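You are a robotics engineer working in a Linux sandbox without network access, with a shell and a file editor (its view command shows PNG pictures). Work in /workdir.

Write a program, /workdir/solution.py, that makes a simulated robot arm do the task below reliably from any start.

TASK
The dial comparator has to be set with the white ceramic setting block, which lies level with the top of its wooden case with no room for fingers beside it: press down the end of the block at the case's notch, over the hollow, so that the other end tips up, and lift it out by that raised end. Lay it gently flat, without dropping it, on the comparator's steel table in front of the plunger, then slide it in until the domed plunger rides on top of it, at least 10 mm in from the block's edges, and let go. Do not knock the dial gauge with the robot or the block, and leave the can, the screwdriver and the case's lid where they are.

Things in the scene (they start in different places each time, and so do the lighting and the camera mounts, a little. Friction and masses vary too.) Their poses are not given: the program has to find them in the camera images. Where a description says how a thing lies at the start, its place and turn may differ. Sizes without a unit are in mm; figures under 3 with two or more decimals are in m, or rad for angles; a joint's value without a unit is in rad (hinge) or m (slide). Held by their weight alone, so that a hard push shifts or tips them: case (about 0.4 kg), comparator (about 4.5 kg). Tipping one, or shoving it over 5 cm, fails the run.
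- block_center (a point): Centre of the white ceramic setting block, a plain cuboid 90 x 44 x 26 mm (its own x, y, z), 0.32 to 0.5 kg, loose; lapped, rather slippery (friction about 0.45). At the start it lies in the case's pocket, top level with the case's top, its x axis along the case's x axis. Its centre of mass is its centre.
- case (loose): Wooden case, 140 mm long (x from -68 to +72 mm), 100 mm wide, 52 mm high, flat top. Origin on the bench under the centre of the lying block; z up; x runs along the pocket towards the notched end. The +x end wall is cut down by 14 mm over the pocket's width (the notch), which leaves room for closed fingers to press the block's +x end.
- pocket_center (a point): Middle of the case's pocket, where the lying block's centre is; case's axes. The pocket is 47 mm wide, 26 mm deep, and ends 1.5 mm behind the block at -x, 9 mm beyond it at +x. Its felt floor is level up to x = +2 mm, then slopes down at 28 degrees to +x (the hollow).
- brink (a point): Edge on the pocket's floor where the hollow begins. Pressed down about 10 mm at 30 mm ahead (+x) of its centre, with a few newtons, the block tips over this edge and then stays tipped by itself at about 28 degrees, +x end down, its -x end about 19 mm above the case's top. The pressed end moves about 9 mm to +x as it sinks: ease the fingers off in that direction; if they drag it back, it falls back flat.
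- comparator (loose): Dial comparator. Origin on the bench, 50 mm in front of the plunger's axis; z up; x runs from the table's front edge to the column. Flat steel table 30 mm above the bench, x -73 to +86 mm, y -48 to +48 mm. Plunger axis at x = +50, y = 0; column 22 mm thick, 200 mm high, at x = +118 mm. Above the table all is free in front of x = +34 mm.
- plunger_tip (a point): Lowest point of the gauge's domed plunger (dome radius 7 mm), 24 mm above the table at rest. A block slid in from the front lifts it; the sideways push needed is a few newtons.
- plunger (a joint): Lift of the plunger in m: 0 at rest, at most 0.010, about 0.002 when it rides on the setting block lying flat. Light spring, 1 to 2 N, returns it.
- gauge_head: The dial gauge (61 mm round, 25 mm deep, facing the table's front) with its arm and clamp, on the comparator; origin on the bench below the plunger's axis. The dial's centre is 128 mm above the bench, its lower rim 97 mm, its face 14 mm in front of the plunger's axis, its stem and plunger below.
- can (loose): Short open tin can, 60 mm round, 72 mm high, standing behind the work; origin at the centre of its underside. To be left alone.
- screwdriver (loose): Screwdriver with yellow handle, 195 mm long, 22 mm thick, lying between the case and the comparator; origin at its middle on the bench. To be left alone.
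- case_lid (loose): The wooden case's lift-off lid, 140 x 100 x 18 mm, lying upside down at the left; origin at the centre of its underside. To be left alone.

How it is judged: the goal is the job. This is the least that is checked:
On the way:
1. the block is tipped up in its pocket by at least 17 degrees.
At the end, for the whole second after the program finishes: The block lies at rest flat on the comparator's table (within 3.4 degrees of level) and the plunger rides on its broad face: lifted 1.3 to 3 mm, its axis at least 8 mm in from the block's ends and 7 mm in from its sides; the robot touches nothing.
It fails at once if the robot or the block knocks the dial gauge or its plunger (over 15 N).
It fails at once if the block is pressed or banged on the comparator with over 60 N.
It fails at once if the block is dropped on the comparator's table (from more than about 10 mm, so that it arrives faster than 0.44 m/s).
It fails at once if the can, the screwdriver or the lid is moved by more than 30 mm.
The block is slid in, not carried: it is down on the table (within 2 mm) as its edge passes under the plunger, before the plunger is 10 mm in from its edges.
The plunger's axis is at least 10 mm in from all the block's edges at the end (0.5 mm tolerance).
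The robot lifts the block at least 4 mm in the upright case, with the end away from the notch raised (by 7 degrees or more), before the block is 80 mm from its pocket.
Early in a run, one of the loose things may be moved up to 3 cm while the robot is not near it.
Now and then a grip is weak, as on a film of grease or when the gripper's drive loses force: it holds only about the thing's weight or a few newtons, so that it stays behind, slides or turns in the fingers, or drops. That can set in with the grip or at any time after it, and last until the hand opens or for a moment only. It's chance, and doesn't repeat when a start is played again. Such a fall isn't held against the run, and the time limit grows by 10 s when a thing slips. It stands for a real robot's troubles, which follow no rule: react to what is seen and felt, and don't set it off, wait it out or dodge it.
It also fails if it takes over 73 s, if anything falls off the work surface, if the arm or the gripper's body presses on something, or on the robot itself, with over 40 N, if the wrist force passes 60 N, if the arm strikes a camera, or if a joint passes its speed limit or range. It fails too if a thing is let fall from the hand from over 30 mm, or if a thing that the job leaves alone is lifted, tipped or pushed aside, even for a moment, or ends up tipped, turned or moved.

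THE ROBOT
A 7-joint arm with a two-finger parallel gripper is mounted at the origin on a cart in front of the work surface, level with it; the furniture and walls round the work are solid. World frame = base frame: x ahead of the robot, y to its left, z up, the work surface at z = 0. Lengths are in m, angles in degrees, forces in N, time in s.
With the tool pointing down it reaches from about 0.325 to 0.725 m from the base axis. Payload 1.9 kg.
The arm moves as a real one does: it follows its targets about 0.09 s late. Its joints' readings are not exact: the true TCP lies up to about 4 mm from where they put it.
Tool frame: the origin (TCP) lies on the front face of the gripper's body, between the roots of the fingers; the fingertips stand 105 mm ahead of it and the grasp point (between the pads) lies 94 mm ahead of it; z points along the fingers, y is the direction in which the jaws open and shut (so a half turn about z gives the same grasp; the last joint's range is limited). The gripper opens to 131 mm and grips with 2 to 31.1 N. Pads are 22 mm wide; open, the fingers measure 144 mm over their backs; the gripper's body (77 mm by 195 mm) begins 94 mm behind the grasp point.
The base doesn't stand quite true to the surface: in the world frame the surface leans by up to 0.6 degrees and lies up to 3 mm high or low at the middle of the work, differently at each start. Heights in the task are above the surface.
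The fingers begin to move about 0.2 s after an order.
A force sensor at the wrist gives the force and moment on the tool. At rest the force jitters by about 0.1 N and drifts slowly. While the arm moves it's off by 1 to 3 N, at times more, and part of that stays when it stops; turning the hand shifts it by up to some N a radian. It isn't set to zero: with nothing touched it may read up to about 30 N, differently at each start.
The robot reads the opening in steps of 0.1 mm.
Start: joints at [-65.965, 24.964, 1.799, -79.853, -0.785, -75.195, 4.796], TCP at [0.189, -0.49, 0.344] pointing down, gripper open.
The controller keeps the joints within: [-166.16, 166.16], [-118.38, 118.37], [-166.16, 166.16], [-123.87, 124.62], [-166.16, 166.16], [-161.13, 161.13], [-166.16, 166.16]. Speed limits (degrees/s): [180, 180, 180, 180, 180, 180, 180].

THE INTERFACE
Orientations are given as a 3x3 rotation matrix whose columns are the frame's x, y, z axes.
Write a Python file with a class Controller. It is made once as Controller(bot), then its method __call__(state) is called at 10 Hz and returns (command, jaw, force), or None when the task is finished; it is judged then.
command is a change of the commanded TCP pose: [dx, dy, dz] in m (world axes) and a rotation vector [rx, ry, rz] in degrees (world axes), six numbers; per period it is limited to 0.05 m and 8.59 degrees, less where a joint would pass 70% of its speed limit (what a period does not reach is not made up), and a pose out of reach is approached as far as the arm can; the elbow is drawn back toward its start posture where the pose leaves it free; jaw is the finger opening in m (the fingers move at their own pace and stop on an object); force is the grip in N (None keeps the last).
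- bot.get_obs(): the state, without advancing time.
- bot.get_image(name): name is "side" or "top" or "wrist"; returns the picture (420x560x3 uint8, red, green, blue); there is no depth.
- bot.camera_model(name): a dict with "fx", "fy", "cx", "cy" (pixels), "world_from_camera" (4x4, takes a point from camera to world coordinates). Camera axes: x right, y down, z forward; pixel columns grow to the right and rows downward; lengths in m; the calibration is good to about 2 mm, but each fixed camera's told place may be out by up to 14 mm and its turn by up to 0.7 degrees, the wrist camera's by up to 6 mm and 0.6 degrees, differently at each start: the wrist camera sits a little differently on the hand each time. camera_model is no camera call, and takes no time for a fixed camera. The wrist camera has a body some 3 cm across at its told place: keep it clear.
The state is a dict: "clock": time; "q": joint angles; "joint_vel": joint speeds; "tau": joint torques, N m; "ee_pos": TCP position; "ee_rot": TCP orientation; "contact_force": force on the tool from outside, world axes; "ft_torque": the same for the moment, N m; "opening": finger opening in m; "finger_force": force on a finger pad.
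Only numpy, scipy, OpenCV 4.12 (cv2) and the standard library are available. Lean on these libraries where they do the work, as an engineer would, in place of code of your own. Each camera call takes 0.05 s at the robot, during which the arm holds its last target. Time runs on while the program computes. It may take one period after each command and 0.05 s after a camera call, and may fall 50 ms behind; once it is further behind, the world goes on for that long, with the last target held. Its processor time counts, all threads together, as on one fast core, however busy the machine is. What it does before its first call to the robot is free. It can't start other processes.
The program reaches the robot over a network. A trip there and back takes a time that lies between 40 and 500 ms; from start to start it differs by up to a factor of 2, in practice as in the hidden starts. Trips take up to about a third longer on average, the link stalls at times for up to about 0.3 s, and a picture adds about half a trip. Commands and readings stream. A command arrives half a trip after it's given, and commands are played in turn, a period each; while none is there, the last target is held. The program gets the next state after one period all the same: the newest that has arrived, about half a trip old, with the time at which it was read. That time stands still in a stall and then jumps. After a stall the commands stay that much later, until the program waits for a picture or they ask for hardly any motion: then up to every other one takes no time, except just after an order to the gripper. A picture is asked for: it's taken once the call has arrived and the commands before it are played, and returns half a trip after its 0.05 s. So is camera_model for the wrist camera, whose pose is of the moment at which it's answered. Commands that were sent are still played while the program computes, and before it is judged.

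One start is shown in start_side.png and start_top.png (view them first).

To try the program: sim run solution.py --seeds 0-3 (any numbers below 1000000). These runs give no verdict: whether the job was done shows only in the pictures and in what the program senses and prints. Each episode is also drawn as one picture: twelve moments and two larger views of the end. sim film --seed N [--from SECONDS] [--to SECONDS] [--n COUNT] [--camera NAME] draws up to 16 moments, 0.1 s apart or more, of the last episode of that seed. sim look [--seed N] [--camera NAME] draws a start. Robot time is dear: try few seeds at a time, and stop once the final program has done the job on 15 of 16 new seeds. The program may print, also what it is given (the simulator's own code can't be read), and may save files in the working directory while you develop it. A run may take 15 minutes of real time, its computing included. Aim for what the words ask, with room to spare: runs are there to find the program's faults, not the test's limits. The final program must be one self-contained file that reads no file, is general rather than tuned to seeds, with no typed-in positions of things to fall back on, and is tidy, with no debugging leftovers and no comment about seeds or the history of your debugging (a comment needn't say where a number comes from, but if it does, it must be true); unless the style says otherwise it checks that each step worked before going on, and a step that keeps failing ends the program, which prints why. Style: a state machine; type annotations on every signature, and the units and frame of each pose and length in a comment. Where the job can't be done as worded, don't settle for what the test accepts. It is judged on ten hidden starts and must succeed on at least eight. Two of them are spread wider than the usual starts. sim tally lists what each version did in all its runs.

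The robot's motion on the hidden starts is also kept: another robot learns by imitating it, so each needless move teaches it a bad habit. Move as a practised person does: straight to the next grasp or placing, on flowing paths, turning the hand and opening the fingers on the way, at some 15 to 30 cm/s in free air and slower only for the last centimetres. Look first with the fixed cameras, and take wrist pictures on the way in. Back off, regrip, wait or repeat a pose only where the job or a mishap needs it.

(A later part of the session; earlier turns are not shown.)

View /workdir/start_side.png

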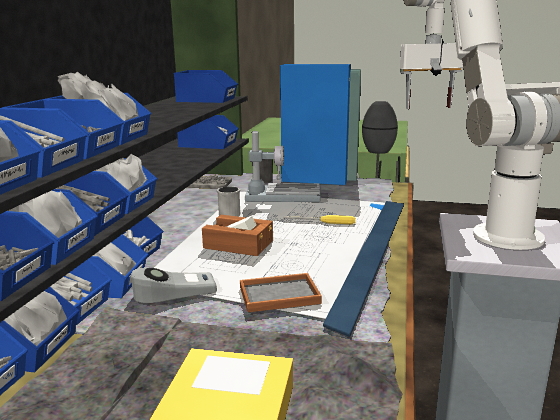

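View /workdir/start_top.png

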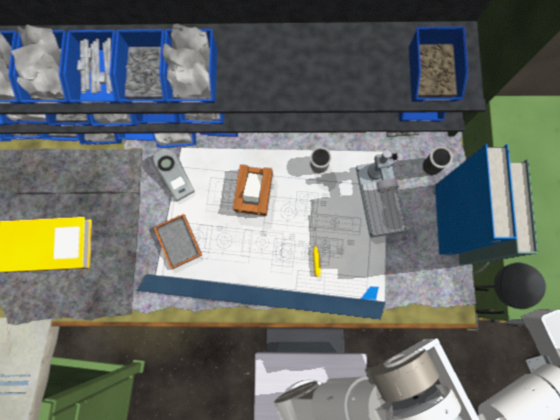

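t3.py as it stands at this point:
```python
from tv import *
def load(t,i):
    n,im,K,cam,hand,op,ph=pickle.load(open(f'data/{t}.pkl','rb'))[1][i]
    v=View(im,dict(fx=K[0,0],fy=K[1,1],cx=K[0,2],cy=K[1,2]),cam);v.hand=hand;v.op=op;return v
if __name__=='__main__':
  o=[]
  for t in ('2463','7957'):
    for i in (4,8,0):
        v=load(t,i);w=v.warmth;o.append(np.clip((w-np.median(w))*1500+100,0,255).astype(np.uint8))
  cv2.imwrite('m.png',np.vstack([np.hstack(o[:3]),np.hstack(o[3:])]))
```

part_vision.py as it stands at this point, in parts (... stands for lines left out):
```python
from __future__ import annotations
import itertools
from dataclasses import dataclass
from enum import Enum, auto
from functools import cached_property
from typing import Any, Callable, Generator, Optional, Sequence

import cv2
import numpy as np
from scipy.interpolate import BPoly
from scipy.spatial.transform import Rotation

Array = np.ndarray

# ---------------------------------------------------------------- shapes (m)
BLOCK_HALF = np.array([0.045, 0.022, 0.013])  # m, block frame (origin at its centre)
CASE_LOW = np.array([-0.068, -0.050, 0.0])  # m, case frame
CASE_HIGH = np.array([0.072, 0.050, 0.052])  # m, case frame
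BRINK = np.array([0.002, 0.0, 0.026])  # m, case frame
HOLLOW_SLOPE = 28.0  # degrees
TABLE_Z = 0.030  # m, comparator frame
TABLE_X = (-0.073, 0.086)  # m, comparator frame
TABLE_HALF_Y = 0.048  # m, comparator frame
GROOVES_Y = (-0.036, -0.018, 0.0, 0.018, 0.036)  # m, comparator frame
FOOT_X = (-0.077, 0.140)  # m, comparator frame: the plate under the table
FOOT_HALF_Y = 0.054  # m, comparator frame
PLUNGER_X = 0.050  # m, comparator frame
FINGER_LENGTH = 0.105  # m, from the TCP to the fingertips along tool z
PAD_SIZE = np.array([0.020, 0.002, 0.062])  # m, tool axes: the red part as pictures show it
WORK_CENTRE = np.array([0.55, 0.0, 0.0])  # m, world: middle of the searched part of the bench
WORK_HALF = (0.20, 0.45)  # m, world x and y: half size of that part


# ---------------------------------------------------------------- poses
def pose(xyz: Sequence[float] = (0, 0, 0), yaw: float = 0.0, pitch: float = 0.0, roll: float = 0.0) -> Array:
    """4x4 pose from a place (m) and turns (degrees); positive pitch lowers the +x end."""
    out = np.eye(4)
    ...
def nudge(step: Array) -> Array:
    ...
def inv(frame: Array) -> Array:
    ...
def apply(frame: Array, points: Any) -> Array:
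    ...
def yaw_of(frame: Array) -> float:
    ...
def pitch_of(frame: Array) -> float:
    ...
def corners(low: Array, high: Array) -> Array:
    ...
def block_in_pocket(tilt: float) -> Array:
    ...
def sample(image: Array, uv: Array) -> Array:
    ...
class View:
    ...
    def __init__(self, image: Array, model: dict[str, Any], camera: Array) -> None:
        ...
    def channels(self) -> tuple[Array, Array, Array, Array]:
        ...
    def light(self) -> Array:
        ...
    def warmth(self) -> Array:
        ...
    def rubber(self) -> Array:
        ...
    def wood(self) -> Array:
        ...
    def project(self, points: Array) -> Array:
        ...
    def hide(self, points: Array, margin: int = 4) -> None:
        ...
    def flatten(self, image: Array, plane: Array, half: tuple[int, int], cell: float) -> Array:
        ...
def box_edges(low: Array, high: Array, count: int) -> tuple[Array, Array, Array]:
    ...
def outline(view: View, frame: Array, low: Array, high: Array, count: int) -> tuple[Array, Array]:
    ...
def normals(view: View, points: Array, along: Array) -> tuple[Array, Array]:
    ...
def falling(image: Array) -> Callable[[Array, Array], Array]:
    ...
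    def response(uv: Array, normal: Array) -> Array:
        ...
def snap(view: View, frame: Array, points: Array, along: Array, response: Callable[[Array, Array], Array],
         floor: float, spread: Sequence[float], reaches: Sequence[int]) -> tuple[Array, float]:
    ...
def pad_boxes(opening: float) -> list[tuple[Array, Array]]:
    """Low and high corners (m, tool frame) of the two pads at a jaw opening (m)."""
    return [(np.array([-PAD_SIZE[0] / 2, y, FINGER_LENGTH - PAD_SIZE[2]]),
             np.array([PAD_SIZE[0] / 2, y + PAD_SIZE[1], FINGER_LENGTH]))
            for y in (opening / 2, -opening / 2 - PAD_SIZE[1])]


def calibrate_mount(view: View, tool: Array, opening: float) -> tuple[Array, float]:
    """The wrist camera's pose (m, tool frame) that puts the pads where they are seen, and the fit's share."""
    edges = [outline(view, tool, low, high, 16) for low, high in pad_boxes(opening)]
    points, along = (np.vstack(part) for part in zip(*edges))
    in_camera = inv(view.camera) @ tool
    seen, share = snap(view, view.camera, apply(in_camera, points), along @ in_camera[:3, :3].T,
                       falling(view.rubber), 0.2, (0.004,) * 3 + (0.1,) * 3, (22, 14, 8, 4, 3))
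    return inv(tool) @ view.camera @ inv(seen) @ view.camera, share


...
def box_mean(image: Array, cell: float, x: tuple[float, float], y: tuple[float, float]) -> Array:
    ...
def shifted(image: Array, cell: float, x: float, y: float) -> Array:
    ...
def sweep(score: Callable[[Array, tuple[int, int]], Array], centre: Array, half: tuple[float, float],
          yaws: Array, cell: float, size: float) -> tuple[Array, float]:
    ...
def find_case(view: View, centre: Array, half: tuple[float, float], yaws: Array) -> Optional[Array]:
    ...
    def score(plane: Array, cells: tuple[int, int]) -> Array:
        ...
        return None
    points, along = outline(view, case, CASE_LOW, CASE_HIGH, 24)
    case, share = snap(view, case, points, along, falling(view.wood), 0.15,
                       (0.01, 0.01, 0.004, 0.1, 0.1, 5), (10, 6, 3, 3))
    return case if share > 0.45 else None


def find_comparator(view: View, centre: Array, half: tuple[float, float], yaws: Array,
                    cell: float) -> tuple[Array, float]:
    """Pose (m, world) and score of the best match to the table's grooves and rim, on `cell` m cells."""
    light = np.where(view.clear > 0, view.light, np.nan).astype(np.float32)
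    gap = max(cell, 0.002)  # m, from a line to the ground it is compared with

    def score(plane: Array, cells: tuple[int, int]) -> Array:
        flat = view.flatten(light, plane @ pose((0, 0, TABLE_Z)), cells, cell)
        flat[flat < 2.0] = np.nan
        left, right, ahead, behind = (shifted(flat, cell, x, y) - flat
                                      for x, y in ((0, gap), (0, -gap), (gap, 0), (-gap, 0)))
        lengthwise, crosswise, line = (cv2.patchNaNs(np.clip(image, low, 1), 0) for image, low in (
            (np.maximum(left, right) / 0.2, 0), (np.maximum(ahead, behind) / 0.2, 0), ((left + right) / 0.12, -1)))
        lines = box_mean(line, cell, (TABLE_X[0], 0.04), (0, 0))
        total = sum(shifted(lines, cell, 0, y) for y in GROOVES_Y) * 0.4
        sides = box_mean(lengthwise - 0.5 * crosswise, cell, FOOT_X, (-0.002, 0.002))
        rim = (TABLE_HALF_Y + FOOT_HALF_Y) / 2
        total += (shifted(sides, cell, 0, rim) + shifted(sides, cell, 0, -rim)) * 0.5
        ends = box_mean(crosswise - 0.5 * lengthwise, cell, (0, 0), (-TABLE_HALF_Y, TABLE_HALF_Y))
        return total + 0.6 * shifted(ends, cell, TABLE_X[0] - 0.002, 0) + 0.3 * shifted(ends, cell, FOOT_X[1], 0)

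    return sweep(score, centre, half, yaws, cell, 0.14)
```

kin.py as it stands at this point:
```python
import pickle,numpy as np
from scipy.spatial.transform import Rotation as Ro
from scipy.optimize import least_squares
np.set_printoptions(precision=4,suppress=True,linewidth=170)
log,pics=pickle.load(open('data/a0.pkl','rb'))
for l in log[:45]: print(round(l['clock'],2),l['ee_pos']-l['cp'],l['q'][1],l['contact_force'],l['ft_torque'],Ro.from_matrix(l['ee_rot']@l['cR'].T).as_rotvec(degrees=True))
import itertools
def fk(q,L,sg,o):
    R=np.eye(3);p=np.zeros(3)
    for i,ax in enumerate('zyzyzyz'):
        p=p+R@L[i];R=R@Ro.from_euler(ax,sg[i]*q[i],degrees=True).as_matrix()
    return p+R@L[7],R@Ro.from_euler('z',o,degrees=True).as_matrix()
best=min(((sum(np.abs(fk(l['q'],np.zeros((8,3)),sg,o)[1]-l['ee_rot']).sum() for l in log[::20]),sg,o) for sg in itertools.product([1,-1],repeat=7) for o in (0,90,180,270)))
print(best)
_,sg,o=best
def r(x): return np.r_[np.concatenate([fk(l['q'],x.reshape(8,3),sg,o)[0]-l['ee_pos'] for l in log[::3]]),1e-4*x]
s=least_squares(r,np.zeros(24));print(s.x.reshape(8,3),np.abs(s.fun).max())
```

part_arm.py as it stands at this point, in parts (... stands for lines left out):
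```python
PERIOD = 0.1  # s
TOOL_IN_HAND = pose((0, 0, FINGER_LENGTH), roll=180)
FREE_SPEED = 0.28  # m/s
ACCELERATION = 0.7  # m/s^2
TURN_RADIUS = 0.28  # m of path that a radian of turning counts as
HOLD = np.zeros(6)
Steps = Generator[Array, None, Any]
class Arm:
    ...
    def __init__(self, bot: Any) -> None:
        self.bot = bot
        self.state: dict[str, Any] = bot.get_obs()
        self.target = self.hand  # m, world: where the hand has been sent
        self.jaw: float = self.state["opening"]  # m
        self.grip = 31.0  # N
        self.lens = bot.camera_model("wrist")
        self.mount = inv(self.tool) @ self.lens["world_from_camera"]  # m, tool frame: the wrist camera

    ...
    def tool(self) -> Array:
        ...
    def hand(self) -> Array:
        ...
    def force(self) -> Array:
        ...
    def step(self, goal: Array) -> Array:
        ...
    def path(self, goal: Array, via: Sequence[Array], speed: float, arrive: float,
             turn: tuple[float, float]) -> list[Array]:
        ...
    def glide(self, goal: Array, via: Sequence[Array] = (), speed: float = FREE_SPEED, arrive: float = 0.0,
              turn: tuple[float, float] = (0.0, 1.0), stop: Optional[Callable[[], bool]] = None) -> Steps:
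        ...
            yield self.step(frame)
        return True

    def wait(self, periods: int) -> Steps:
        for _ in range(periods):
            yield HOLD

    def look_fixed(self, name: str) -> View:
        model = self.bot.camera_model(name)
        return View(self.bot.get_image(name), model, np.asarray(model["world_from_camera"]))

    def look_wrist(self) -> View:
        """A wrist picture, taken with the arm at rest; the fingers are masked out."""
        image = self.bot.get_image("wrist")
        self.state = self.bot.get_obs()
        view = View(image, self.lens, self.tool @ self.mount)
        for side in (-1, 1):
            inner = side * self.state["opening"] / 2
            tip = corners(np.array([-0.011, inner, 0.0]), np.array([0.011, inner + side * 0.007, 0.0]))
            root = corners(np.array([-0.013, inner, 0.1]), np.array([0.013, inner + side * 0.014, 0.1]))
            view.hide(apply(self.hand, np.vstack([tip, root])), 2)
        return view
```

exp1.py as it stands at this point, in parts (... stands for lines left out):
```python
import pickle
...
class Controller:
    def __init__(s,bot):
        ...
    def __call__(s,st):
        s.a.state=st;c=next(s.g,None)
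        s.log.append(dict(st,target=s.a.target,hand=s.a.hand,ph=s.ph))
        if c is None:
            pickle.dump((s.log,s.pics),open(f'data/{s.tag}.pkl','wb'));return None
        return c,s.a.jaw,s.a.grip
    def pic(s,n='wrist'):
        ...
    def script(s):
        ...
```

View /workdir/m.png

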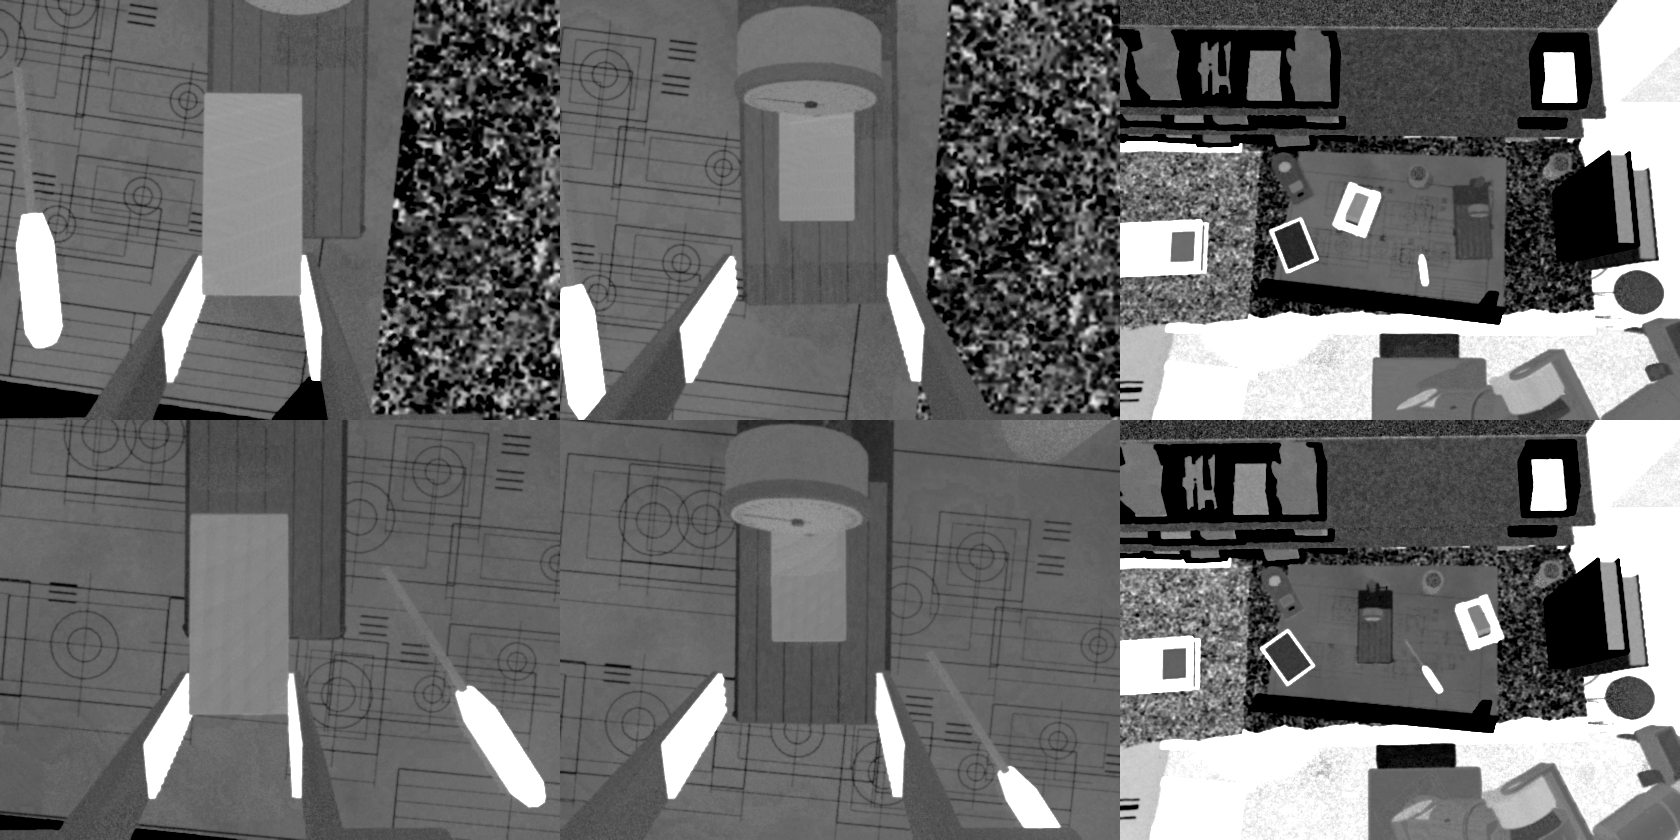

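```bash
cd /workdir; python3 - <<'E'
s=open('part_vision.py').read()
s=s.replace("from scipy.spatial.transform","from scipy.optimize import least_squares\nfrom scipy.spatial.transform")
s=s.replace("PAD_SIZE = np.array([0.020, 0.002, 0.062])  # m, tool axes: the red part as pictures show it\n",
"PAD_SIZE = np.array([0.020, 0.002, 0.062])  # m, tool axes: the red part as pictures show it\nPAD_END = 0.102  # m, tool z at which the red part seems to end\n")
s=s.replace("y, FINGER_LENGTH - PAD_SIZE[2]]","y, PAD_END - PAD_SIZE[2]]").replace("y + PAD_SIZE[1], FINGER_LENGTH]","y + PAD_SIZE[1], PAD_END]")
s=s.replace("FINGER_LENGTH = 0.105","GAUGE_LOW = np.array([0.034, -0.034, 0.094])  # m, comparator frame: box round the dial, arm and clamp\nGAUGE_HIGH = np.array([0.140, 0.034, 0.162])  # m, comparator frame\nFINGER_LENGTH = 0.105")
s+='''

def refine_comparator(view: View, comparator: Array) -> tuple[Array, float]:
    """Comparator pose (m, world) fitted to the grooves and the table's front edge, and the grooves' share."""
    def dark_line(uv: Array, normal: Array) -> Array:
        return (np.minimum(sample(view.light, uv - 2.5 * normal), sample(view.light, uv + 2.5 * normal))
                - sample(view.light, uv))

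    points = np.array([(x, y, TABLE_Z) for x in np.linspace(-0.066, 0.05, 16) for y in GROOVES_Y])
    comparator, share = snap(view, comparator, points, np.tile([1.0, 0, 0], (len(points), 1)), dark_line, 0.03,
                             (1e-5, 0.003, 0.005, 0.1, 0.1, 2), (6, 4, 3))
    points = np.array([(TABLE_X[0], y, TABLE_Z) for y in np.linspace(-0.044, 0.044, 24)])
    comparator, _ = snap(view, comparator, points, np.tile([0, 1.0, 0], (len(points), 1)), falling(view.light), 0.05,
                         (0.003, 1e-5, 1e-5, 0.01, 0.01, 0.01), (10, 5))
    return comparator, share


# ---------------------------------------------------------------- finding the block
@dataclass(frozen=True)
class Tint:
    """Warmth of the block and of the paper under this run's light."""
    block: float
    paper: float

    @staticmethod
    def learn(view: View, case: Array) -> Tint:
        """From a wrist picture of the block in the case at `case` (m, world)."""
        middle = apply(case, [(x, y, 0.050) for x in np.linspace(-0.02, 0.035, 20) for y in (-0.01, 0, 0.01)])
        uv = view.project(middle)[None]
        brightest = view.image.max(axis=2).astype(np.float32)
        order = np.argsort(sample(brightest, uv)[0])
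        block = float(np.median(sample(view.warmth, uv)[0][order[:len(order) // 2]]))
        warmth = view.warmth[::3, ::3]
        counts, bins = np.histogram(warmth[brightest[::3, ::3] < 250], 40, (block - 0.08, block))
        return Tint(block, min(float(bins[counts.argmax()] + 0.001), block - 0.012))

    def ceramic(self, view: View) -> Array:
        """1 where the picture has the block's colour, 0 elsewhere."""
        warmth = cv2.GaussianBlur(view.warmth, (0, 0), 0.8)
        likeness = np.minimum((warmth - self.paper) / (self.block - self.paper) * 2 - 0.5,
                              (self.block + 0.06 - warmth) / 0.02)
        glaring = view.image.max(axis=2) >= 254
        if glaring.mean() < 0.12:
            likeness[glaring & (warmth < self.block + 0.03)] = 1
        return np.clip(likeness, 0, 1)


def top_face(count: int) -> tuple[Array, Array]:
    """Points (m, block frame) round the block's upper face, and the directions of their edges."""
    points, first, second = box_edges(-BLOCK_HALF, BLOCK_HALF, count)
    keep = (first + second)[:, 2] > 0
    return points[keep], (np.cross(first, second) * np.where(first[:, 2] > 0, 1, -1)[:, None])[keep]


def fit_block(view: View, inside: Array, guesses: Sequence[Array], spread: Sequence[float]) -> tuple[Array, float]:
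    """The best of `guesses` (m, world), refined within `spread` (m, degrees), and the share of its edges seen.

    `inside` is a picture that is 1 on the block and 0 round it.
    """
    def response(uv: Array, normal: Array) -> Array:
        return falling(inside)(uv, normal) + 0.4 * np.tanh(np.abs(falling(view.light)(uv, normal)) / 0.15)

    points, along = top_face(12)
    frames = np.array(guesses)
    turned = frames[:, :3, :3].transpose(0, 2, 1)
    uv, normal = normals(view, points @ turned + frames[:, None, :3, 3], along @ turned)
    clear = sample(view.clear, uv)
    rating = (response(uv, 1.8 * normal) * clear).sum(1) / (clear.sum(1) + 8)
    points, along = top_face(20)
    return snap(view, frames[rating.argmax()], points, along, response, 0.2, spread, (5, 3, 3))


def block_in_case(view: View, case: Array) -> tuple[Array, float]:
    """Pose (m, case frame) of the block in the pocket, level or tipped, and the share of its edges seen."""
    guesses = [case @ block_in_pocket(tilt) @ pose((slide, 0, 0))
               for tilt in (0, HOLLOW_SLOPE) for slide in (-0.0015, 0, 0.0015, 0.003)]
    block, share = fit_block(view, 1 - view.wood, guesses, (0.001, 0.001, 0.0003, 0.1, 0.3, 0.5))
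    return inv(case) @ block, share


def block_in_hand(view: View, tint: Tint, hand: Array, expected: Array) -> tuple[Array, float]:
    """Pose (m, hand frame) of the held block, which may have turned or slid from `expected` (m, hand frame)."""
    inside = tint.ceramic(view)
    block, share = fit_block(view, inside, [hand @ expected], (0.002, 0.001, 0.001, 0.3, 1, 0.5))
    if share < 0.8:
        slides = [pose((x, 0, z)) for x in np.arange(-0.012, 0.021, 0.004) for z in np.arange(-0.02, 0.009, 0.004)]
        turns = [pose(PINCH, pitch=turn) @ pose(-PINCH) @ expected for turn in np.arange(-12, 100, 4)]
        guesses = (hand @ np.array(turns)[:, None] @ np.array(slides)).reshape(-1, 4, 4)
        other, other_share = fit_block(view, inside, guesses, (0.004, 0.001, 0.004, 0.5, 4, 0.5))
        if other_share > share + 0.1:
            block, share = other, other_share
    return inv(hand) @ block, share


def loose_block(view: View, tint: Tint, floors: Callable[[Array], Array]) -> Optional[Array]:
    """Pose (m, world) of the block lying anywhere in the picture, any way up, from its silhouette.

    `floors` gives the height (m, world) of what lies under points (m, world).
    """
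    mask = ((tint.ceramic(view) > 0.5) & (view.clear > 0)).astype(np.uint8)
    mask = cv2.morphologyEx(cv2.medianBlur(mask, 3), cv2.MORPH_OPEN, np.ones((9, 9), np.uint8))
    blobs = sorted(cv2.findContours(mask, cv2.RETR_EXTERNAL, cv2.CHAIN_APPROX_NONE)[0], key=cv2.contourArea)
    angles = np.radians(np.arange(0, 360, 10))
    directions = np.array([np.cos(angles), np.sin(angles)])
    box = corners(-BLOCK_HALF, BLOCK_HALF)
    rests = [(0, 0), (0, 90), (90, 0), (15, 0), (30, 0), (55, 0), (0, 20), (0, 45)]  # degrees of pitch and roll
    turns = Rotation.from_euler("ZYX", [(yaw, *rest) for rest in rests for yaw in range(0, 360, 10)], degrees=True)
    shapes = (box @ turns.as_matrix().transpose(0, 2, 1)).reshape(len(rests), -1, 8, 3)
    best, best_cost = None, 4.0
    for blob in blobs[-2:]:
        if cv2.contourArea(blob) < 1000:
            continue
        extent = (blob[:, 0] @ directions).max(0) + 0.7  # pixels: how far the blob reaches in each direction
        ray = view.camera[:3, :3] @ np.linalg.solve(view.matrix, np.r_[blob[:, 0].mean(0), 1])

        def on_ray(height: Array) -> Array:
            return view.camera[:3, 3] + (height[..., None] - view.camera[2, 3]) / ray[2] * ray

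        def misfit(points: Array) -> Array:
            return (view.project(points) @ directions).max(-2) - extent

        def residuals(state: Array, floor: float, level: Array, weight: float) -> Array:
            frame = nudge(state[[0, 1, 2, 3, 4, 5]] * [0.01, 0.01, 0.01, 0.1, 0.1, 0.1])
            points = level @ frame[:3, :3].T + frame[:3, 3]
            return np.r_[misfit(points), (points[:, 2].min() - floor) / 0.001, weight * state[3:5]]

        around = on_ray(np.array(0.03)) + corners(np.array([-0.03, -0.03, 0]), np.array([0.03, 0.03, 0]))
        trials = []
        for floor, kind in itertools.product(np.unique(floors(around)), range(len(rests))):
            centres = on_ray(floor - shapes[kind, :, :, 2].min(1))
            errors = misfit(shapes[kind] + centres[:, None])
            errors = np.abs(errors - errors @ directions.T @ directions / 18).mean(1)
            trials.append((errors.min(), floor, kind, errors.argmin(), centres[errors.argmin()]))
        for _, floor, kind, index, centre in sorted(trials, key=lambda trial: trial[0])[:5]:
            leaning = kind >= 3
            fit = least_squares(residuals, np.r_[centre / 0.01, 0, 0, 0], loss="soft_l1", max_nfev=15,
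                                args=(floor, shapes[kind, index], 0.5 if leaning else 30.0))
            cost = 2 * fit.cost / len(angles) + 0.35 * leaning
            if cost < best_cost:
                best, best_cost = nudge(fit.x * [0.01, 0.01, 0.01, 0.1, 0.1, 0.1]), cost
                best[:3, :3] = best[:3, :3] @ turns[int(kind * shapes.shape[1] + index)].as_matrix()
    return best
'''
s=s.replace("state[[0, 1, 2, 3, 4, 5]]","state")
s=s.replace("WORK_CENTRE =","PINCH = np.array([0.0, 0.0, 0.007])  # m, from the fingertips up the fingers: where a held block swivels\nWORK_CENTRE =",1)
open('part_vision.py','w').write(s)
s=open('part_arm.py').read()
s=s.replace('''    def look_fixed(''','''    def settle(self) -> Steps:
        """Hold until the arm has nearly caught up with its target."""
        yield HOLD
        for _ in range(10):
            if np.abs(self.state["joint_vel"]).max() < 6.0:
                return
            yield HOLD

    def pushed(self, limit: float) -> Callable[[], bool]:
        """A test for whether the wrist force has changed by over `limit` N from now."""
        start = self.force
        return lambda: bool(np.linalg.norm(self.force - start) > limit)

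    def creep(self, poses: Sequence[Array], felt: Callable[[], bool]) -> Steps:
        """Go down through `poses` (m, world), never far below the measured hand; True as soon as `felt`."""
        for frame in poses:
            for _ in range(8):
                if felt():
                    return True
                if self.hand[2, 3] - self.target[2, 3] < 0.003:
                    break
                yield HOLD
            yield self.step(frame)
        return felt()

    def look_fixed(''')
s=s.replace('''taken with the arm at rest; the fingers are masked out."""''','''with the fingers masked out. The arm is at rest, so its target is set to its reading."""''')
s=s.replace('''        view = View(image, self.lens''','''        self.target = self.hand
        view = View(image, self.lens''')
open('part_arm.py','w').write(s)
E
cat > part_task.py <<'E'


# ---------------------------------------------------------------- the job
SHOULDER = np.array([0.0, 0.0, 0.282])  # m, world
WRIST = np.array([0.0, 0.0, 0.339])  # m, hand frame
WRIST_RANGE = (0.385, 0.745)  # m from the shoulder: what the elbow spans with ease
CAMERA_MAX_X = 0.745  # m, world: the shelves begin just beyond
PAD_HALF = 0.011  # m, along hand x
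JAW_READY = 0.070  # m
JAW_WIDE = 0.125  # m
JAW_GRIP = 0.028  # m: less than the block's width, so the jaws close further if it is lost
FIRM_GRIP = 31.0  # N
SWIVEL_GRIP = 12.0  # N: lets the block turn between the pads
BLOCK_WEIGHT = 4.0  # N, middle of its range
NOSE_DOWN = 2.0  # degrees: the block lands leading end first, then settles flat
LANDING_X = 0.024  # m, comparator frame: the block's leading end when it is laid down
FINAL_X = PLUNGER_X + 0.022  # m, comparator frame: the block's leading end at the finish
MARGIN = 0.013  # m: least distance from the plunger's axis to the block's edges that the final check accepts
MAX_VISITS = 6
TIME_LIMIT = 70.0  # s


class State(Enum):
    SURVEY = auto()
    INSPECT_CASE = auto()
    PRESS = auto()
    GRASP = auto()
    CARRY = auto()
    INSPECT_TABLE = auto()
    LAY = auto()
    SLIDE = auto()
    RELEASE = auto()
    FIND_BLOCK = auto()
    TOPPLE = auto()
    PICK = auto()
    DONE = auto()


class GiveUp(Exception):
    """A step failed and there is no way on."""


def strain(hand: Array) -> float:
    """How far (m) a hand pose (m, world) is from what the arm reaches with ease."""
    span = np.linalg.norm(apply(hand, WRIST) - SHOULDER)
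    return float(max(WRIST_RANGE[0] - span, span - WRIST_RANGE[1], 0.0))


def within(frame: Array, points: Array, low: Sequence[float], high: Sequence[float]) -> Array:
    """Which points (m, world) lie between `low` and `high` (m, in `frame`; x, y and, if given, z)."""
    local = apply(inv(frame), points)[..., :len(low)]
    return np.all((local > low) & (local < high), axis=-1)


def raised(frame: Array, height: float) -> Array:
    """`frame` (m, world) moved up by `height` m."""
    return pose((0, 0, height)) @ frame


class Controller:
    """State machine. Each state is a generator that yields commands and returns the next state."""

    def __init__(self, bot: Any) -> None:
        self.arm = Arm(bot)
        self.case = np.eye(4)  # m, world
        self.comparator = np.eye(4)  # m, world
        self.block = np.eye(4)  # m, world: where the block was last seen lying
        self.held = np.eye(4)  # m, hand frame: the block while it is gripped
        self.top_error: Optional[Array] = None  # m, world: what to add to the top camera's places
        self.comparator_seen = False  # by the wrist camera
        self.tint: Optional[Tint] = None
        self.view: Optional[View] = None  # the wrist picture in which the block was last found
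        self.free_force = 0.0  # N, world z: the reading with nothing in the hand or touching it
        self.visits = dict.fromkeys(State, 0)
        self.steps = self.run()

    def __call__(self, state: dict[str, Any]) -> Optional[tuple[Array, float, float]]:
        self.arm.state = state
        command = next(self.steps, None)
        return None if command is None else (command, self.arm.jaw, self.arm.grip)

    def run(self) -> Steps:
        state = State.SURVEY
        try:
            while state is not State.DONE:
                self.visits[state] += 1
                if self.visits[state] > MAX_VISITS:
                    raise GiveUp("this step keeps failing")
                if self.arm.state["clock"] > TIME_LIMIT:
                    raise GiveUp("out of time")
                state = yield from getattr(self, state.name.lower())()
        except GiveUp as reason:
            self.say(f"stopped in {state.name}: {reason}")

    def say(self, text: str) -> None:
        print(f"{self.arm.state['clock']:5.1f} s  {text}")

    # ------------------------------------------------------------ shared steps and tests
    def lost(self) -> bool:
        return self.arm.state["opening"] < 2 * BLOCK_HALF[1] - 0.006

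    def floors(self, points: Array) -> Array:
        """Height (m, world) of the case, the comparator's table or the bench under points (m, world)."""
        on_case = within(self.case, points, CASE_LOW[:2], CASE_HIGH[:2])
        on_table = within(self.comparator, points, (FOOT_X[0], -FOOT_HALF_Y), (FOOT_X[1], FOOT_HALF_Y))
        bench = (self.case[2, 3] + self.comparator[2, 3]) / 2
        return np.select([on_case, on_table], [self.case[2, 3] + CASE_HIGH[2], self.comparator[2, 3] + TABLE_Z], bench)

    def flat_on_table(self, block: Array) -> bool:
        """Whether a block at `block` (m, world) lies on its broad face on the comparator's table."""
        over = within(self.comparator, block[:3, 3], (TABLE_X[0], -TABLE_HALF_Y, TABLE_Z),
                      (TABLE_X[1], TABLE_HALF_Y, TABLE_Z + 0.02))
        return bool(over and abs(block[2, 2]) > 0.99)

    def laying_pitch(self, wanted: float) -> float:
        """The hand's pitch (degrees) nearest to `wanted` that leans away from the gauge and is within reach."""
        for pitch in np.arange(np.clip(wanted, -30, -5), -5, 1.0):
            if strain(self.comparator @ pose((-0.055, 0, 0.045), pitch=pitch)) == 0:
                return float(pitch)
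        return -5.0

    def close_on(self, block: Array, meanwhile: Optional[Callable[[], None]] = None) -> Steps:
        """Grip the block at `block` (m, world); returns whether the jaws stopped at its width."""
        arm = self.arm
        arm.jaw, arm.grip = JAW_GRIP, FIRM_GRIP
        yield HOLD
        if meanwhile is not None:
            meanwhile()
        for _ in range(15):
            yield HOLD
            if self.lost() or (arm.state["finger_force"] > 0.7 * FIRM_GRIP and arm.state["opening"] < 0.046):
                break
        seen = inv(arm.hand) @ block
        self.held = pose((seen[0, 3], 0, seen[2, 3]), pitch=pitch_of(seen))
        return abs(arm.state["opening"] - 2 * BLOCK_HALF[1]) < 0.003

    def open_to(self, jaw: float) -> Steps:
        """Open to `jaw` m, and wait until the pads are off the block."""
        self.arm.jaw = jaw
        for _ in range(10):
            yield HOLD
            if self.arm.state["opening"] > 2 * BLOCK_HALF[1] + 0.003:
                return

    def locate_comparator(self, view: View, half: float, swing: float) -> bool:
        """Update the comparator from a wrist picture, searching `half` m and `swing` degrees either way."""
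        yaws = yaw_of(self.comparator) + np.arange(-swing, swing + 0.1, 1.5)
        found, value = find_comparator(view, self.comparator[:3, 3], (half, half), yaws, 0.001)
        found, share = refine_comparator(view, found)
        if value < 0.6 or share < 0.5:
            return False
        self.comparator, self.comparator_seen = found, True
        return True

    def recheck_comparator(self) -> None:
        """See with the top camera whether the comparator has been moved since the survey."""
        if not self.comparator_seen:
            yaws = yaw_of(self.comparator) + np.arange(-15, 16, 3)
            centre = (self.comparator[:3, 3] - self.top_error) * [1, 1, 0]
            found, value = find_comparator(self.arm.look_fixed("top"), centre, (0.045, 0.045), yaws, 0.003)
            if value > 1.1:
                self.comparator = pose(self.top_error) @ found

    # ------------------------------------------------------------ states
    def survey(self) -> Steps:
        """Find the case and the comparator from above, and place the wrist camera by the pads it sees."""
        arm = self.arm
        top = arm.look_fixed("top")
        case = find_case(top, WORK_CENTRE, WORK_HALF, np.arange(-70, 71, 10))
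        comparator, value = find_comparator(top, WORK_CENTRE, WORK_HALF, np.arange(-60, 61, 4), 0.003)
        if case is None or value < 0.8:
            self.say("the top camera doesn't show both the case and the comparator")
            yield HOLD
            return State.SURVEY
        self.case, self.comparator = pose(case[:3, 3] * [1, 1, 0], yaw_of(case)), comparator
        wrist = arm.look_wrist()
        wrist.clear[:] = 1
        mount, share = calibrate_mount(wrist, arm.tool, arm.state["opening"])
        if share > 0.45:
            arm.mount = mount
        return State.INSPECT_CASE

    def inspect_case(self) -> Steps:
        """Come in above the case, and see exactly where it is and whether the block is level or tipped."""
        arm = self.arm
        arm.jaw = JAW_READY
        here = arm.target[:3, 3]
        above = self.case @ pose((-0.022, 0, 0.14), pitch=-3)
        if self.visits[State.INSPECT_CASE] == 1:  # round the binder's corner, and over the comparator's column
            via = [here + (0.05, 0.22, 0.06), above[:3, 3] + (-0.08, 0, 0.10)]
        else:
            via = [np.r_[here[:2], max(here[2], 0.14)]]
        yield from arm.glide(above, via)
        yield from arm.settle()
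        view = arm.look_wrist()
        case = find_case(view, self.case[:3, 3], (0.06, 0.06), yaw_of(self.case) + np.arange(-18, 19, 6))
        if case is None:
            yield from arm.glide(raised(above, 0.10))
            yield from arm.settle()
            view = arm.look_wrist()
            case = find_case(view, self.case[:3, 3], (0.12, 0.12), np.arange(-70, 71, 10))
        if case is None:
            raise GiveUp("the wrist camera doesn't show the case")
        if self.top_error is None:
            # A large difference means that the case was moved, and says little about the camera.
            error = case[:3, 3] - self.case[:3, 3]
            self.top_error = np.r_[np.clip(error[:2], -0.015, 0.015), error[2]]
            self.comparator = pose(self.top_error) @ self.comparator
            self.tint = Tint.learn(view, case)
        self.case = case
        block, share = block_in_case(view, case)
        if share < 0.6:
            self.say("the block isn't seated in its pocket")
            return State.FIND_BLOCK
        self.block = case @ block
        if pitch_of(block) < HOLLOW_SLOPE / 2:
            self.say("the block lies level: pressing its end")
            return State.PRESS
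        self.say("the block is tipped up" if self.visits[State.PRESS] else "the block is tipped up already: no press")
        return State.GRASP

    def press(self) -> Steps:
        """With closed fingers, follow the notch end of the block down and forward until it tips over the brink."""
        arm = self.arm
        arm.jaw = 0.0
        contact = np.array([0.028, 0.0, BLOCK_HALF[2]])  # m, block frame: under the fingertips' rear edge
        arc = [self.case @ pose(apply(block_in_pocket(tilt), contact) + (PAD_HALF, 0, 0)) for tilt in range(0, 21, 2)]
        ready = raised(arc[0], 0.004)
        blocked = arm.pushed(15)
        if (yield from arm.glide(ready, [ready[:3, 3] + (0, 0, 0.04)], 0.15, arrive=0.02, stop=blocked)):
            for frame in [raised(arc[0], 0.002), *arc]:
                if blocked():
                    break
                yield arm.step(frame)
        yield from arm.glide(arm.target @ pose((0.006, 0, 0.02)), speed=0.08, arrive=0.08)
        return State.INSPECT_CASE

    def grasp(self) -> Steps:
        """Pinch the raised end, with the fingertips just above the case's top."""
        arm = self.arm
        peak = apply(inv(self.case) @ self.block, BLOCK_HALF * [-1, 0, 1])  # m, case frame: the raised edge

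        def grip_at(pitch: float) -> Array:
            height = CASE_HIGH[2] + PAD_HALF * abs(np.sin(np.radians(pitch))) + 0.001
            return self.case @ pose((peak[0] + 0.004, 0, height), pitch=pitch)

        def cost(pitch: float) -> float:
            """Shares the block's tilt between this pose and the one at the table, so that both are in reach."""
            at_table = pitch - HOLLOW_SLOPE + NOSE_DOWN
            camera_x = (grip_at(pitch) @ TOOL_IN_HAND @ arm.mount)[0, 3]
            return (3000 * (strain(grip_at(pitch)) + max(camera_x - CAMERA_MAX_X, 0))
                    + 3 * abs(self.laying_pitch(at_table) - at_table) + abs(pitch - 12))

        goal = grip_at(min(range(-6, 22, 2), key=cost))
        blocked = arm.pushed(12)
        if not (yield from arm.glide(goal, [goal[:3, 3] + (0, 0, 0.05)] * 2, 0.2, turn=(0, 0.75), stop=blocked)):
            self.say("the fingers met something on the way down")
            return State.INSPECT_CASE
        if (yield from self.close_on(self.block, self.recheck_comparator)):
            return State.CARRY
        self.say("the fingers missed the block")
        yield from self.open_to(JAW_READY)
        return State.INSPECT_CASE

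    def carry(self) -> Steps:
        """Lift straight out, and come in from the side to the table's front, levelling the block on the way."""
        arm = self.arm
        start = arm.target[:3, 3]
        side = np.clip(apply(inv(self.comparator), start)[1] / 0.15, -1, 1)
        pitch = self.laying_pitch(NOSE_DOWN - pitch_of(self.held))
        hang = -apply(pose(pitch=pitch) @ self.held, corners(-BLOCK_HALF, BLOCK_HALF))[:, 2].min()  # m below the tips
        height = max(0.125, hang + 0.085)
        goal = self.comparator @ pose((-0.078, np.copysign(0.06, side), height), pitch=pitch)
        lift = np.r_[start[:2], height + 0.03]
        via = [lift, lift, lift, apply(self.comparator, (-0.078, 0.15 * side, height + 0.01))]
        climb = lift[2] - start[2]
        turn_from = 0.6 * climb / (climb + np.linalg.norm(goal[:2, 3] - start[:2]))
        blocked = arm.pushed(22)
        arrived = yield from arm.glide(goal, via, 0.25, turn=(turn_from, 1), stop=lambda: self.lost() or blocked())
        if arrived:
            yield from arm.settle()
        if self.lost():
            self.say("the block has left the fingers")
            near_case = np.linalg.norm(arm.hand[:2, 3] - self.case[:2, 3]) < 0.05
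            return State.INSPECT_CASE if near_case else State.FIND_BLOCK
        if not arrived:
            self.say("the block caught on something")
            yield from arm.glide(raised(arm.hand, 0.02))
            return State.CARRY
        return State.INSPECT_TABLE

    def inspect_table(self) -> Steps:
        """See how the block sits in the fingers and exactly where the table is."""
        arm = self.arm
        view = arm.look_wrist()
        held, share = block_in_hand(view, self.tint, arm.hand, self.held)
        if share > 0.5:
            if abs(pitch_of(held) - pitch_of(self.held)) > 5:
                self.say(f"the block has turned {pitch_of(held) - pitch_of(self.held):.0f} degrees in the fingers")
            self.held = pose((held[0, 3], 0, held[2, 3]), pitch=pitch_of(held))
        view.hide(apply(arm.hand @ self.held, corners(-BLOCK_HALF, BLOCK_HALF)), 5)
        if self.lost():
            return State.FIND_BLOCK
        if self.locate_comparator(view, 0.04, 6) or self.locate_comparator(view, 0.08, 21):
            return State.LAY
        self.say("the wrist camera doesn't show the table: looking from further back")
        yield from arm.glide(pose(self.comparator[:3, :3] @ (-0.015, 0, 0.03)) @ arm.target)
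        yield from arm.settle()
        return State.INSPECT_TABLE

    def lay(self) -> Steps:
        """Set the leading end down short of the plunger, and lower the rest about it until the table bears it."""
        arm = self.arm
        pitch = self.laying_pitch(NOSE_DOWN - pitch_of(self.held))
        slope = pitch + pitch_of(self.held)  # degrees by which the block still hangs down
        nose = BLOCK_HALF * [1, 0, -1]  # m, block frame: its leading lower edge
        pinch = apply(inv(self.held), PINCH)  # m, block frame
        landing = (LANDING_X - 0.03 * np.sin(np.radians(max(slope - NOSE_DOWN, 0))), 0, TABLE_Z)

        def hand_at(tilt: float) -> Array:
            place = apply(pose(landing, pitch=tilt) @ pose(-nose), pinch)
            return self.comparator @ pose(place, pitch=pitch) @ pose(-PINCH)

        ready = raised(hand_at(max(slope, 0)), 0.005)
        knocked = arm.pushed(10)
        via = [np.r_[ready[:2, 3], (ready[2, 3] + arm.target[2, 3]) / 2]]
        arrived = yield from arm.glide(ready, via, 0.16, turn=(0, 0.7), stop=lambda: self.lost() or knocked())
        yield HOLD
        if self.lost():
            self.say("the block has left the fingers")
            return State.FIND_BLOCK
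        if not arrived:
            self.say("the block touched down too early")
            return State.CARRY
        self.free_force = arm.force[2] + BLOCK_WEIGHT
        steep = slope > 12
        if steep:
            arm.grip = SWIVEL_GRIP
            yield from arm.glide(hand_at(slope), speed=0.03)
            for tilt in np.arange(slope, 8, -3.0):
                yield arm.step(raised(hand_at(tilt), np.clip((arm.force[2] - self.free_force - 4) / 3000, 0, 0.006)))
        flat = hand_at(0)
        way = np.linalg.norm(flat[:3, 3] - arm.target[:3, 3])
        down = [arm.target + (flat - arm.target) * share for share in np.linspace(0, 1, int(way / 0.0015) + 2)[1:]]
        down += [raised(flat, -depth) for depth in np.arange(0.001, 0.014, 0.001)]
        borne = yield from arm.creep(down, lambda: self.lost() or arm.force[2] - self.free_force > 6)
        if self.lost():
            self.say("the block has left the fingers")
            return State.FIND_BLOCK
        if not borne:
            self.say("the table wasn't felt")
            return State.CARRY
        self.held = inv(flat) @ self.comparator @ pose(landing) @ pose(-nose)
        return State.RELEASE if steep else State.SLIDE

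    def slide(self) -> Steps:
        """Slide the block in under the plunger, keeping it lightly on the table."""
        arm = self.arm
        block = inv(self.comparator) @ arm.target @ self.held  # m, comparator frame
        ends = [FINAL_X]
        if abs(block[1, 3]) > 0.006 or abs(yaw_of(block)) > 12:
            ends.insert(0, LANDING_X)
        blocked = arm.pushed(25)
        for end in ends:
            block = inv(self.comparator) @ arm.target @ self.held
            move = pose((end - BLOCK_HALF[0], 0, 0)) @ inv(pose(block[:3, 3] * [1, 1, 0], yaw_of(block)))
            goal = move @ inv(self.comparator) @ arm.target  # m, comparator frame
            goal[0, 3] -= max(apply(goal, (0.039, 0, FINGER_LENGTH))[0] - (GAUGE_LOW[0] - 0.004), 0)
            lift = 0.0  # m
            for frame in arm.path(self.comparator @ goal, (), 0.035 if end == FINAL_X else 0.07, 0.0, (0, 1)):
                if self.lost() or blocked():
                    self.say("the slide was interrupted")
                    return State.RELEASE
                lift += np.clip((arm.force[2] - self.free_force - 2.5) * 4e-5, -0.0002, 0.0005)
                yield arm.step(raised(frame, lift))
        return State.RELEASE

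    def release(self) -> Steps:
        """Let go, draw back, and check that the plunger stands well within the block's face."""
        arm = self.arm
        yield from self.open_to(JAW_READY + 0.01)
        hand = inv(self.comparator) @ arm.target  # m, comparator frame
        hand[:3, 3] = (min(hand[0, 3], -0.04), hand[1, 3], 0.10)
        yield from arm.glide(self.comparator @ hand, speed=0.2)
        yield from arm.settle()
        view = arm.look_wrist()
        view.hide(apply(self.comparator, corners(GAUGE_LOW, GAUGE_HIGH)))
        guesses = [self.comparator @ pose((x, y, TABLE_Z + BLOCK_HALF[2]), yaw) for x in np.arange(-0.06, 0.05, 0.002)
                   for y in np.arange(-0.006, 0.007, 0.002) for yaw in (-3, 0, 3)]
        block, share = fit_block(view, self.tint.ceramic(view), guesses, (0.003, 0.003, 0.001, 0.1, 0.1, 3))
        if share < 0.7 or not self.flat_on_table(block):
            self.say("the block isn't seen lying in line on the table")
            return State.FIND_BLOCK
        plunger = apply(inv(block) @ self.comparator, (PLUNGER_X, 0, TABLE_Z))  # m, block frame
        margins = BLOCK_HALF[:2] - np.abs(plunger[:2])
        if margins.min() >= MARGIN:
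            self.say(f"done: the plunger is {margins[0] * 1e3:.0f} mm in from the block's end "
                     f"and {margins[1] * 1e3:.0f} mm from its side")
            return State.DONE
        self.say("the block is short of its place: gripping it afresh")
        self.block, self.view = block, view
        return State.PICK

    def find_block(self) -> Steps:
        """Look down for a block that has fallen; if it isn't near, look again from higher up."""
        arm = self.arm
        arm.jaw = JAW_WIDE
        here = arm.target[:3, 3]
        for height, towards_case in ((0.17, 0.0), (0.27, 0.4)):
            place = np.r_[here[:2] + towards_case * (self.case[:2, 3] - here[:2]), height]
            yield from arm.glide(pose(place, yaw_of(self.comparator), -8), [np.r_[here[:2], height]], 0.2)
            yield from arm.settle()
            for _ in range(10):
                if arm.state["opening"] > JAW_WIDE - 0.015:
                    break
                yield HOLD
            view = arm.look_wrist()
            view.hide(apply(self.comparator, corners(GAUGE_LOW, GAUGE_HIGH)), 8)
            block = loose_block(view, self.tint, self.floors)
            if block is None:
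                continue
            self.block, self.view = block, view
            if within(self.case, block[:3, 3], (-0.02, -0.01, 0), (0.02, 0.01, 0.046)):
                return State.INSPECT_CASE
            return State.TOPPLE if abs(block[2, 1]) > 0.7 else State.PICK
        raise GiveUp("the block is nowhere to be seen")

    def crowding(self, hand: Array, jaw: float) -> float:
        """How badly (m) fingers at `hand` (m, world), `jaw` m apart, or the hand's body would run into things."""
        tips = apply(hand, [(x, side * y, 0) for x in (-0.013, 0, 0.013) for side in (-1, 1)
                            for y in (min(jaw / 2, BLOCK_HALF[1]), jaw / 2 + 0.009)])
        pixels = self.view.project(np.c_[tips[:, :2], np.full(len(tips), 0.011)])[None]
        handle = (sample(self.view.warmth, pixels)[0] > 0.6) & (sample(self.view.wood, pixels)[0] < 0.7)
        depth = np.maximum(self.floors(tips), 0.024 * handle) + 0.002 - tips[:, 2]
        body = apply(hand, [(x, y, z) for x in (-0.039, 0, 0.039) for y in np.linspace(-0.098, 0.098, 9)
                            for z in (0.105, 0.14)] + [(0, y, z) for y in (-0.04, 0, 0.04) for z in (0.03, 0.07)])
        gauge = within(self.comparator, body, GAUGE_LOW - (0.003, 0.005, 0.04), GAUGE_HIGH + (0, 0.005, 0.005))
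        return float(max(depth.max(), 0) + 0.05 * gauge.any() + strain(hand))

    def topple(self) -> Steps:
        """Tip a block that stands on its narrow side onto its broad face, pushing near its top."""
        arm = self.arm
        heading = np.degrees(np.arctan2(self.block[1, 2], self.block[0, 2]))
        top = self.block[:3, 3] + (0, 0, BLOCK_HALF[1] - 0.007)
        ways = [pose(top, heading + turn) for turn in (0, 180)]  # m, world: x along the push

        def fingers(way: Array, x: float) -> Array:
            """Hand pose (m, world) `x` m along the push, turned no more than a quarter turn from straight ahead."""
            return way @ pose((x, 0, 0), 180 * (way[0, 0] < 0))

        way = min(ways, key=lambda w: self.crowding(fingers(w, -0.034), 0) + self.crowding(
            raised(fingers(w, 0.04), -0.025), 0.06))
        arm.jaw = 0.0
        start, blocked = fingers(way, -0.034), arm.pushed(10)
        if (yield from arm.glide(start, [start[:3, 3] + (0, 0, 0.09)] * 2, 0.2, turn=(0, 0.7), stop=blocked)):
            yield from arm.glide(fingers(way, 0.008), speed=0.05, stop=blocked)
        return State.FIND_BLOCK

    def pick(self) -> Steps:
        """Grip the block where it lies, across its width and near the end that will trail."""
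        arm = self.arm
        options = []
        for flip, x, rise in itertools.product(((0, 0, 0), (180, 0, 0), (0, 180, 0), (0, 0, 180)),
                                               (-0.031, -0.037, -0.02), (0.005, 0.011)):
            block = self.block @ pose((0, 0, 0), *flip)
            slope = pitch_of(block)
            if not -40 < slope < 105:
                continue
            pitch = np.clip(slope - 10, -15, 10)
            hand = block @ pose((x, 0, rise * np.cos(np.radians(slope))), pitch=pitch - slope) @ pose(-PINCH)
            swing = abs(yaw_of(inv(self.comparator) @ block))
            cost = (self.crowding(hand, JAW_READY) + 0.1 * abs(x + 0.031) + 0.2 * rise + 1e-4 * max(-slope, 0)
                    + 5e-5 * swing + 0.002 * max(abs(yaw_of(block)) - 125, 0))
            options.append((cost, hand, block))
        _, goal, block = min(options, key=lambda option: option[0])
        if self.crowding(goal, JAW_READY) > 0.02:
            raise GiveUp("there is no room for the fingers where the block lies")
        arm.jaw = JAW_READY
        rise = max(0.7 * (arm.target[2, 3] - goal[2, 3]), 0.04)
        blocked = arm.pushed(10)
        if (yield from arm.glide(goal, [apply(goal, (0, 0, rise))] * 3, 0.18, turn=(0, 0.7), stop=blocked)):
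            self.free_force = arm.force[2]
            if (yield from self.close_on(block)):
                return State.SLIDE if self.flat_on_table(block) else State.CARRY
        self.say("the fingers missed the block")
        yield from self.open_to(JAW_READY)
        return State.FIND_BLOCK
E
cat > hook.py <<'E'

import pickle
np.set_printoptions(precision=4,suppress=True,linewidth=170)
_C=Controller;_A=Arm
PICS=[]
class Arm(_A):
    def rec(s,n,v):
        PICS.append((n,v.image,v.matrix,v.camera,s.hand,s.state['opening'],getattr(s,'ph','')));return v
    def look_wrist(s): return s.rec('wrist',_A.look_wrist(s))
    def look_fixed(s,n): return s.rec(n,_A.look_fixed(s,n))
def spy(name,fmt):
    f=globals()[name]
    def g(*a):
        r=f(*a);print('      ',name,fmt(r,a));return r
    globals()[name]=g
P=lambda T:None if T is None else f'{np.round(T[:3,3]*1e3,1)} yaw {yaw_of(T):.1f} pitch {pitch_of(T):.1f} y_z {T[2,1]:.2f}'
for n in ('block_in_case','block_in_hand','refine_comparator','find_comparator'): spy(n,lambda r,a:f'{P(r[0])} {r[1]:.2f}'+(' exp '+P(a[3]) if len(a)==4 else ''))
spy('calibrate_mount',lambda r,a:f'{np.round((r[0]-inv(a[1])@a[0].camera)[:3,3]*1e3,1)} {r[1]:.2f}')
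for n in ('find_case','loose_block'): spy(n,lambda r,a:P(r))
class Controller(_C):
    def __init__(s,bot):
        _C.__init__(s,bot);s.log=[];s.ph='';s.t0=0
        s.tag='%04d'%(int(abs(s.arm.force[0])*1e4)%10000);print('tag',s.tag)
        for st in State:
            if st is not State.DONE: s.wrap(st.name.lower())
    def wrap(s,n):
        f=getattr(s,n)
        def g():
            s.ph=s.arm.ph=n;s.t0=s.arm.state['clock'];print(f'{s.t0:5.1f} >',n)
            return (yield from f())
        setattr(s,n,g)
    def meddle(s,r): return r
    def __call__(s,st):
        r=_C.__call__(s,st)
        s.log.append(dict(st,target=s.arm.target,hand=s.arm.hand,ph=s.ph,comp=s.comparator,case=s.case,held=s.held,tint=(s.tint.block,s.tint.paper) if s.tint else None))
        if r is None:
            print(s.tint);pickle.dump((s.log,PICS),open(f'data/{s.tag}.pkl','wb'));return None
        return s.meddle(r)
E
cat > build.sh <<'E'
cat part_doc.py part_vision.py part_arm.py part_task.py > solution.py
cat solution.py hook.py > dev.py
E
cat > part_doc.py <<'E'
"""Take the ceramic setting block out of its case and slide it under the comparator's plunger.

The top camera gives rough places; the wrist camera, located against the finger pads, gives exact ones.
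A block that lies level is pressed so that it tips; one that is seen to be tipped already is gripped at once.
Poses are 4x4 matrices. Lengths are in m, angles in degrees and forces in N.
"""
E
sh build.sh; cat > t4.py <<'E'
from solution import *
import pickle,time
from t3 import load,draw
import solution as S
def L(t,i):
    w=load(t,i);v=View(w.image,dict(fx=w.matrix[0,0],fy=w.matrix[1,1],cx=w.matrix[0,2],cy=w.matrix[1,2]),w.camera);v.hand=w.hand;v.op=w.op;return v
P=lambda T:None if T is None else f'{np.round(T[:3,3]*1e3,1)} yaw {yaw_of(T):.1f} pitch {pitch_of(T):.1f} y_z {T[2,1]:.2f}'
if __name__=='__main__':
 for t,c,k in (('2463',(.575,.22,0),(.516,-.144,0)),('7957',(.57,-.169,0),(.557,.131,0))):
    v=L(t,2);case=find_case(v,np.array(c),(.05,.05),np.arange(-30,31,6));tint=Tint.learn(v,case);b,sh=block_in_case(v,case);print(tint,P(b),sh)
    v=L(t,3);e=inv(v.hand)@case@b;e=pose((e[0,3],0,e[2,3]),pitch=pitch_of(e));print('exp',P(e))
    for i in (4,5,6):
        v=L(t,i);t0=time.time();h,sh=block_in_hand(v,tint,v.hand,e);print(P(h),sh,time.time()-t0)
        v.hide(apply(v.hand@h,corners(-BLOCK_HALF,BLOCK_HALF)),5)
        f,val=find_comparator(v,np.array(k),(.04,.04),np.arange(-6,6.1,1.5),.001);g,sh=refine_comparator(v,f);print('   ',P(f),val,P(g),sh)
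E
python3 t4.py
```

```text
Tint(block=0.0161781944334507, paper=-0.01482180505990982) [ 8.5 -0.1 37.4] yaw -0.0 pitch 27.9 y_z -0.00 0.8333333333333334
exp [ 36.    0.  -16.2] yaw -0.0 pitch 15.8 y_z 0.00
[ 34.2  -0.2 -15.4] yaw -0.3 pitch 15.8 y_z -0.00 1.0 0.02147698402404785
    [ 517. -144.    0.] yaw 1.5 pitch -0.0 y_z 0.00 1.456255555152893 [ 512.6 -144.6   -4.1] yaw 2.0 pitch 0.0 y_z 0.00 1.0
[ 34.3  -0.3 -15.4] yaw -0.3 pitch 15.9 y_z -0.00 1.0 0.019774913787841797
    [ 535.  -144.5    0. ] yaw 1.5 pitch -0.0 y_z 0.00 1.1748079061508179 [ 535.  -144.5   -3. ] yaw 2.0 pitch 0.0 y_z 0.00 0.8409090909090909
[ 35.2  -0.1 -13.6] yaw 0.0 pitch 14.9 y_z 0.00 1.0 0.020728588104248047
    [ 541.  -144.3    0. ] yaw 1.5 pitch -0.0 y_z 0.00 1.2599369287490845 [ 541.  -144.1   -3.1] yaw 2.0 pitch 0.0 y_z 0.00 0.8297872340425532
Tint(block=0.04155518859624863, paper=0.014555188827216625) [ 8.2 -0.  37.6] yaw 0.0 pitch 27.8 y_z 0.00 1.0
exp [ 35.3   0.  -15.4] yaw -0.0 pitch 15.7 y_z 0.00
[ 33.2   0.1 -14.8] yaw -0.1 pitch 15.9 y_z -0.00 0.9833333333333333 0.02258610725402832
    [559.  130.9   0. ] yaw -1.5 pitch -0.0 y_z 0.00 1.2448464632034302 [553.1 131.   -5.8] yaw -0.6 pitch 0.0 y_z 0.00 1.0
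[ 33.5   0.1 -14.9] yaw -0.1 pitch 15.7 y_z -0.00 0.9833333333333333 0.019233226776123047
    [550.  130.2   0. ] yaw -1.5 pitch -0.0 y_z 0.00 0.8827126026153564 [550.9 130.7  -5. ] yaw -0.7 pitch 0.0 y_z -0.00 0.8571428571428571
[ 34.5   0.1 -13.1] yaw 0.2 pitch 14.8 y_z 0.00 0.9833333333333333 0.01901841163635254
    [553. 119.   0.] yaw -0.0 pitch -0.0 y_z 0.00 0.828294575214386 [551.3 117.5   0.7] yaw -0.7 pitch -0.0 y_z 0.00 0.38461538461538464
```

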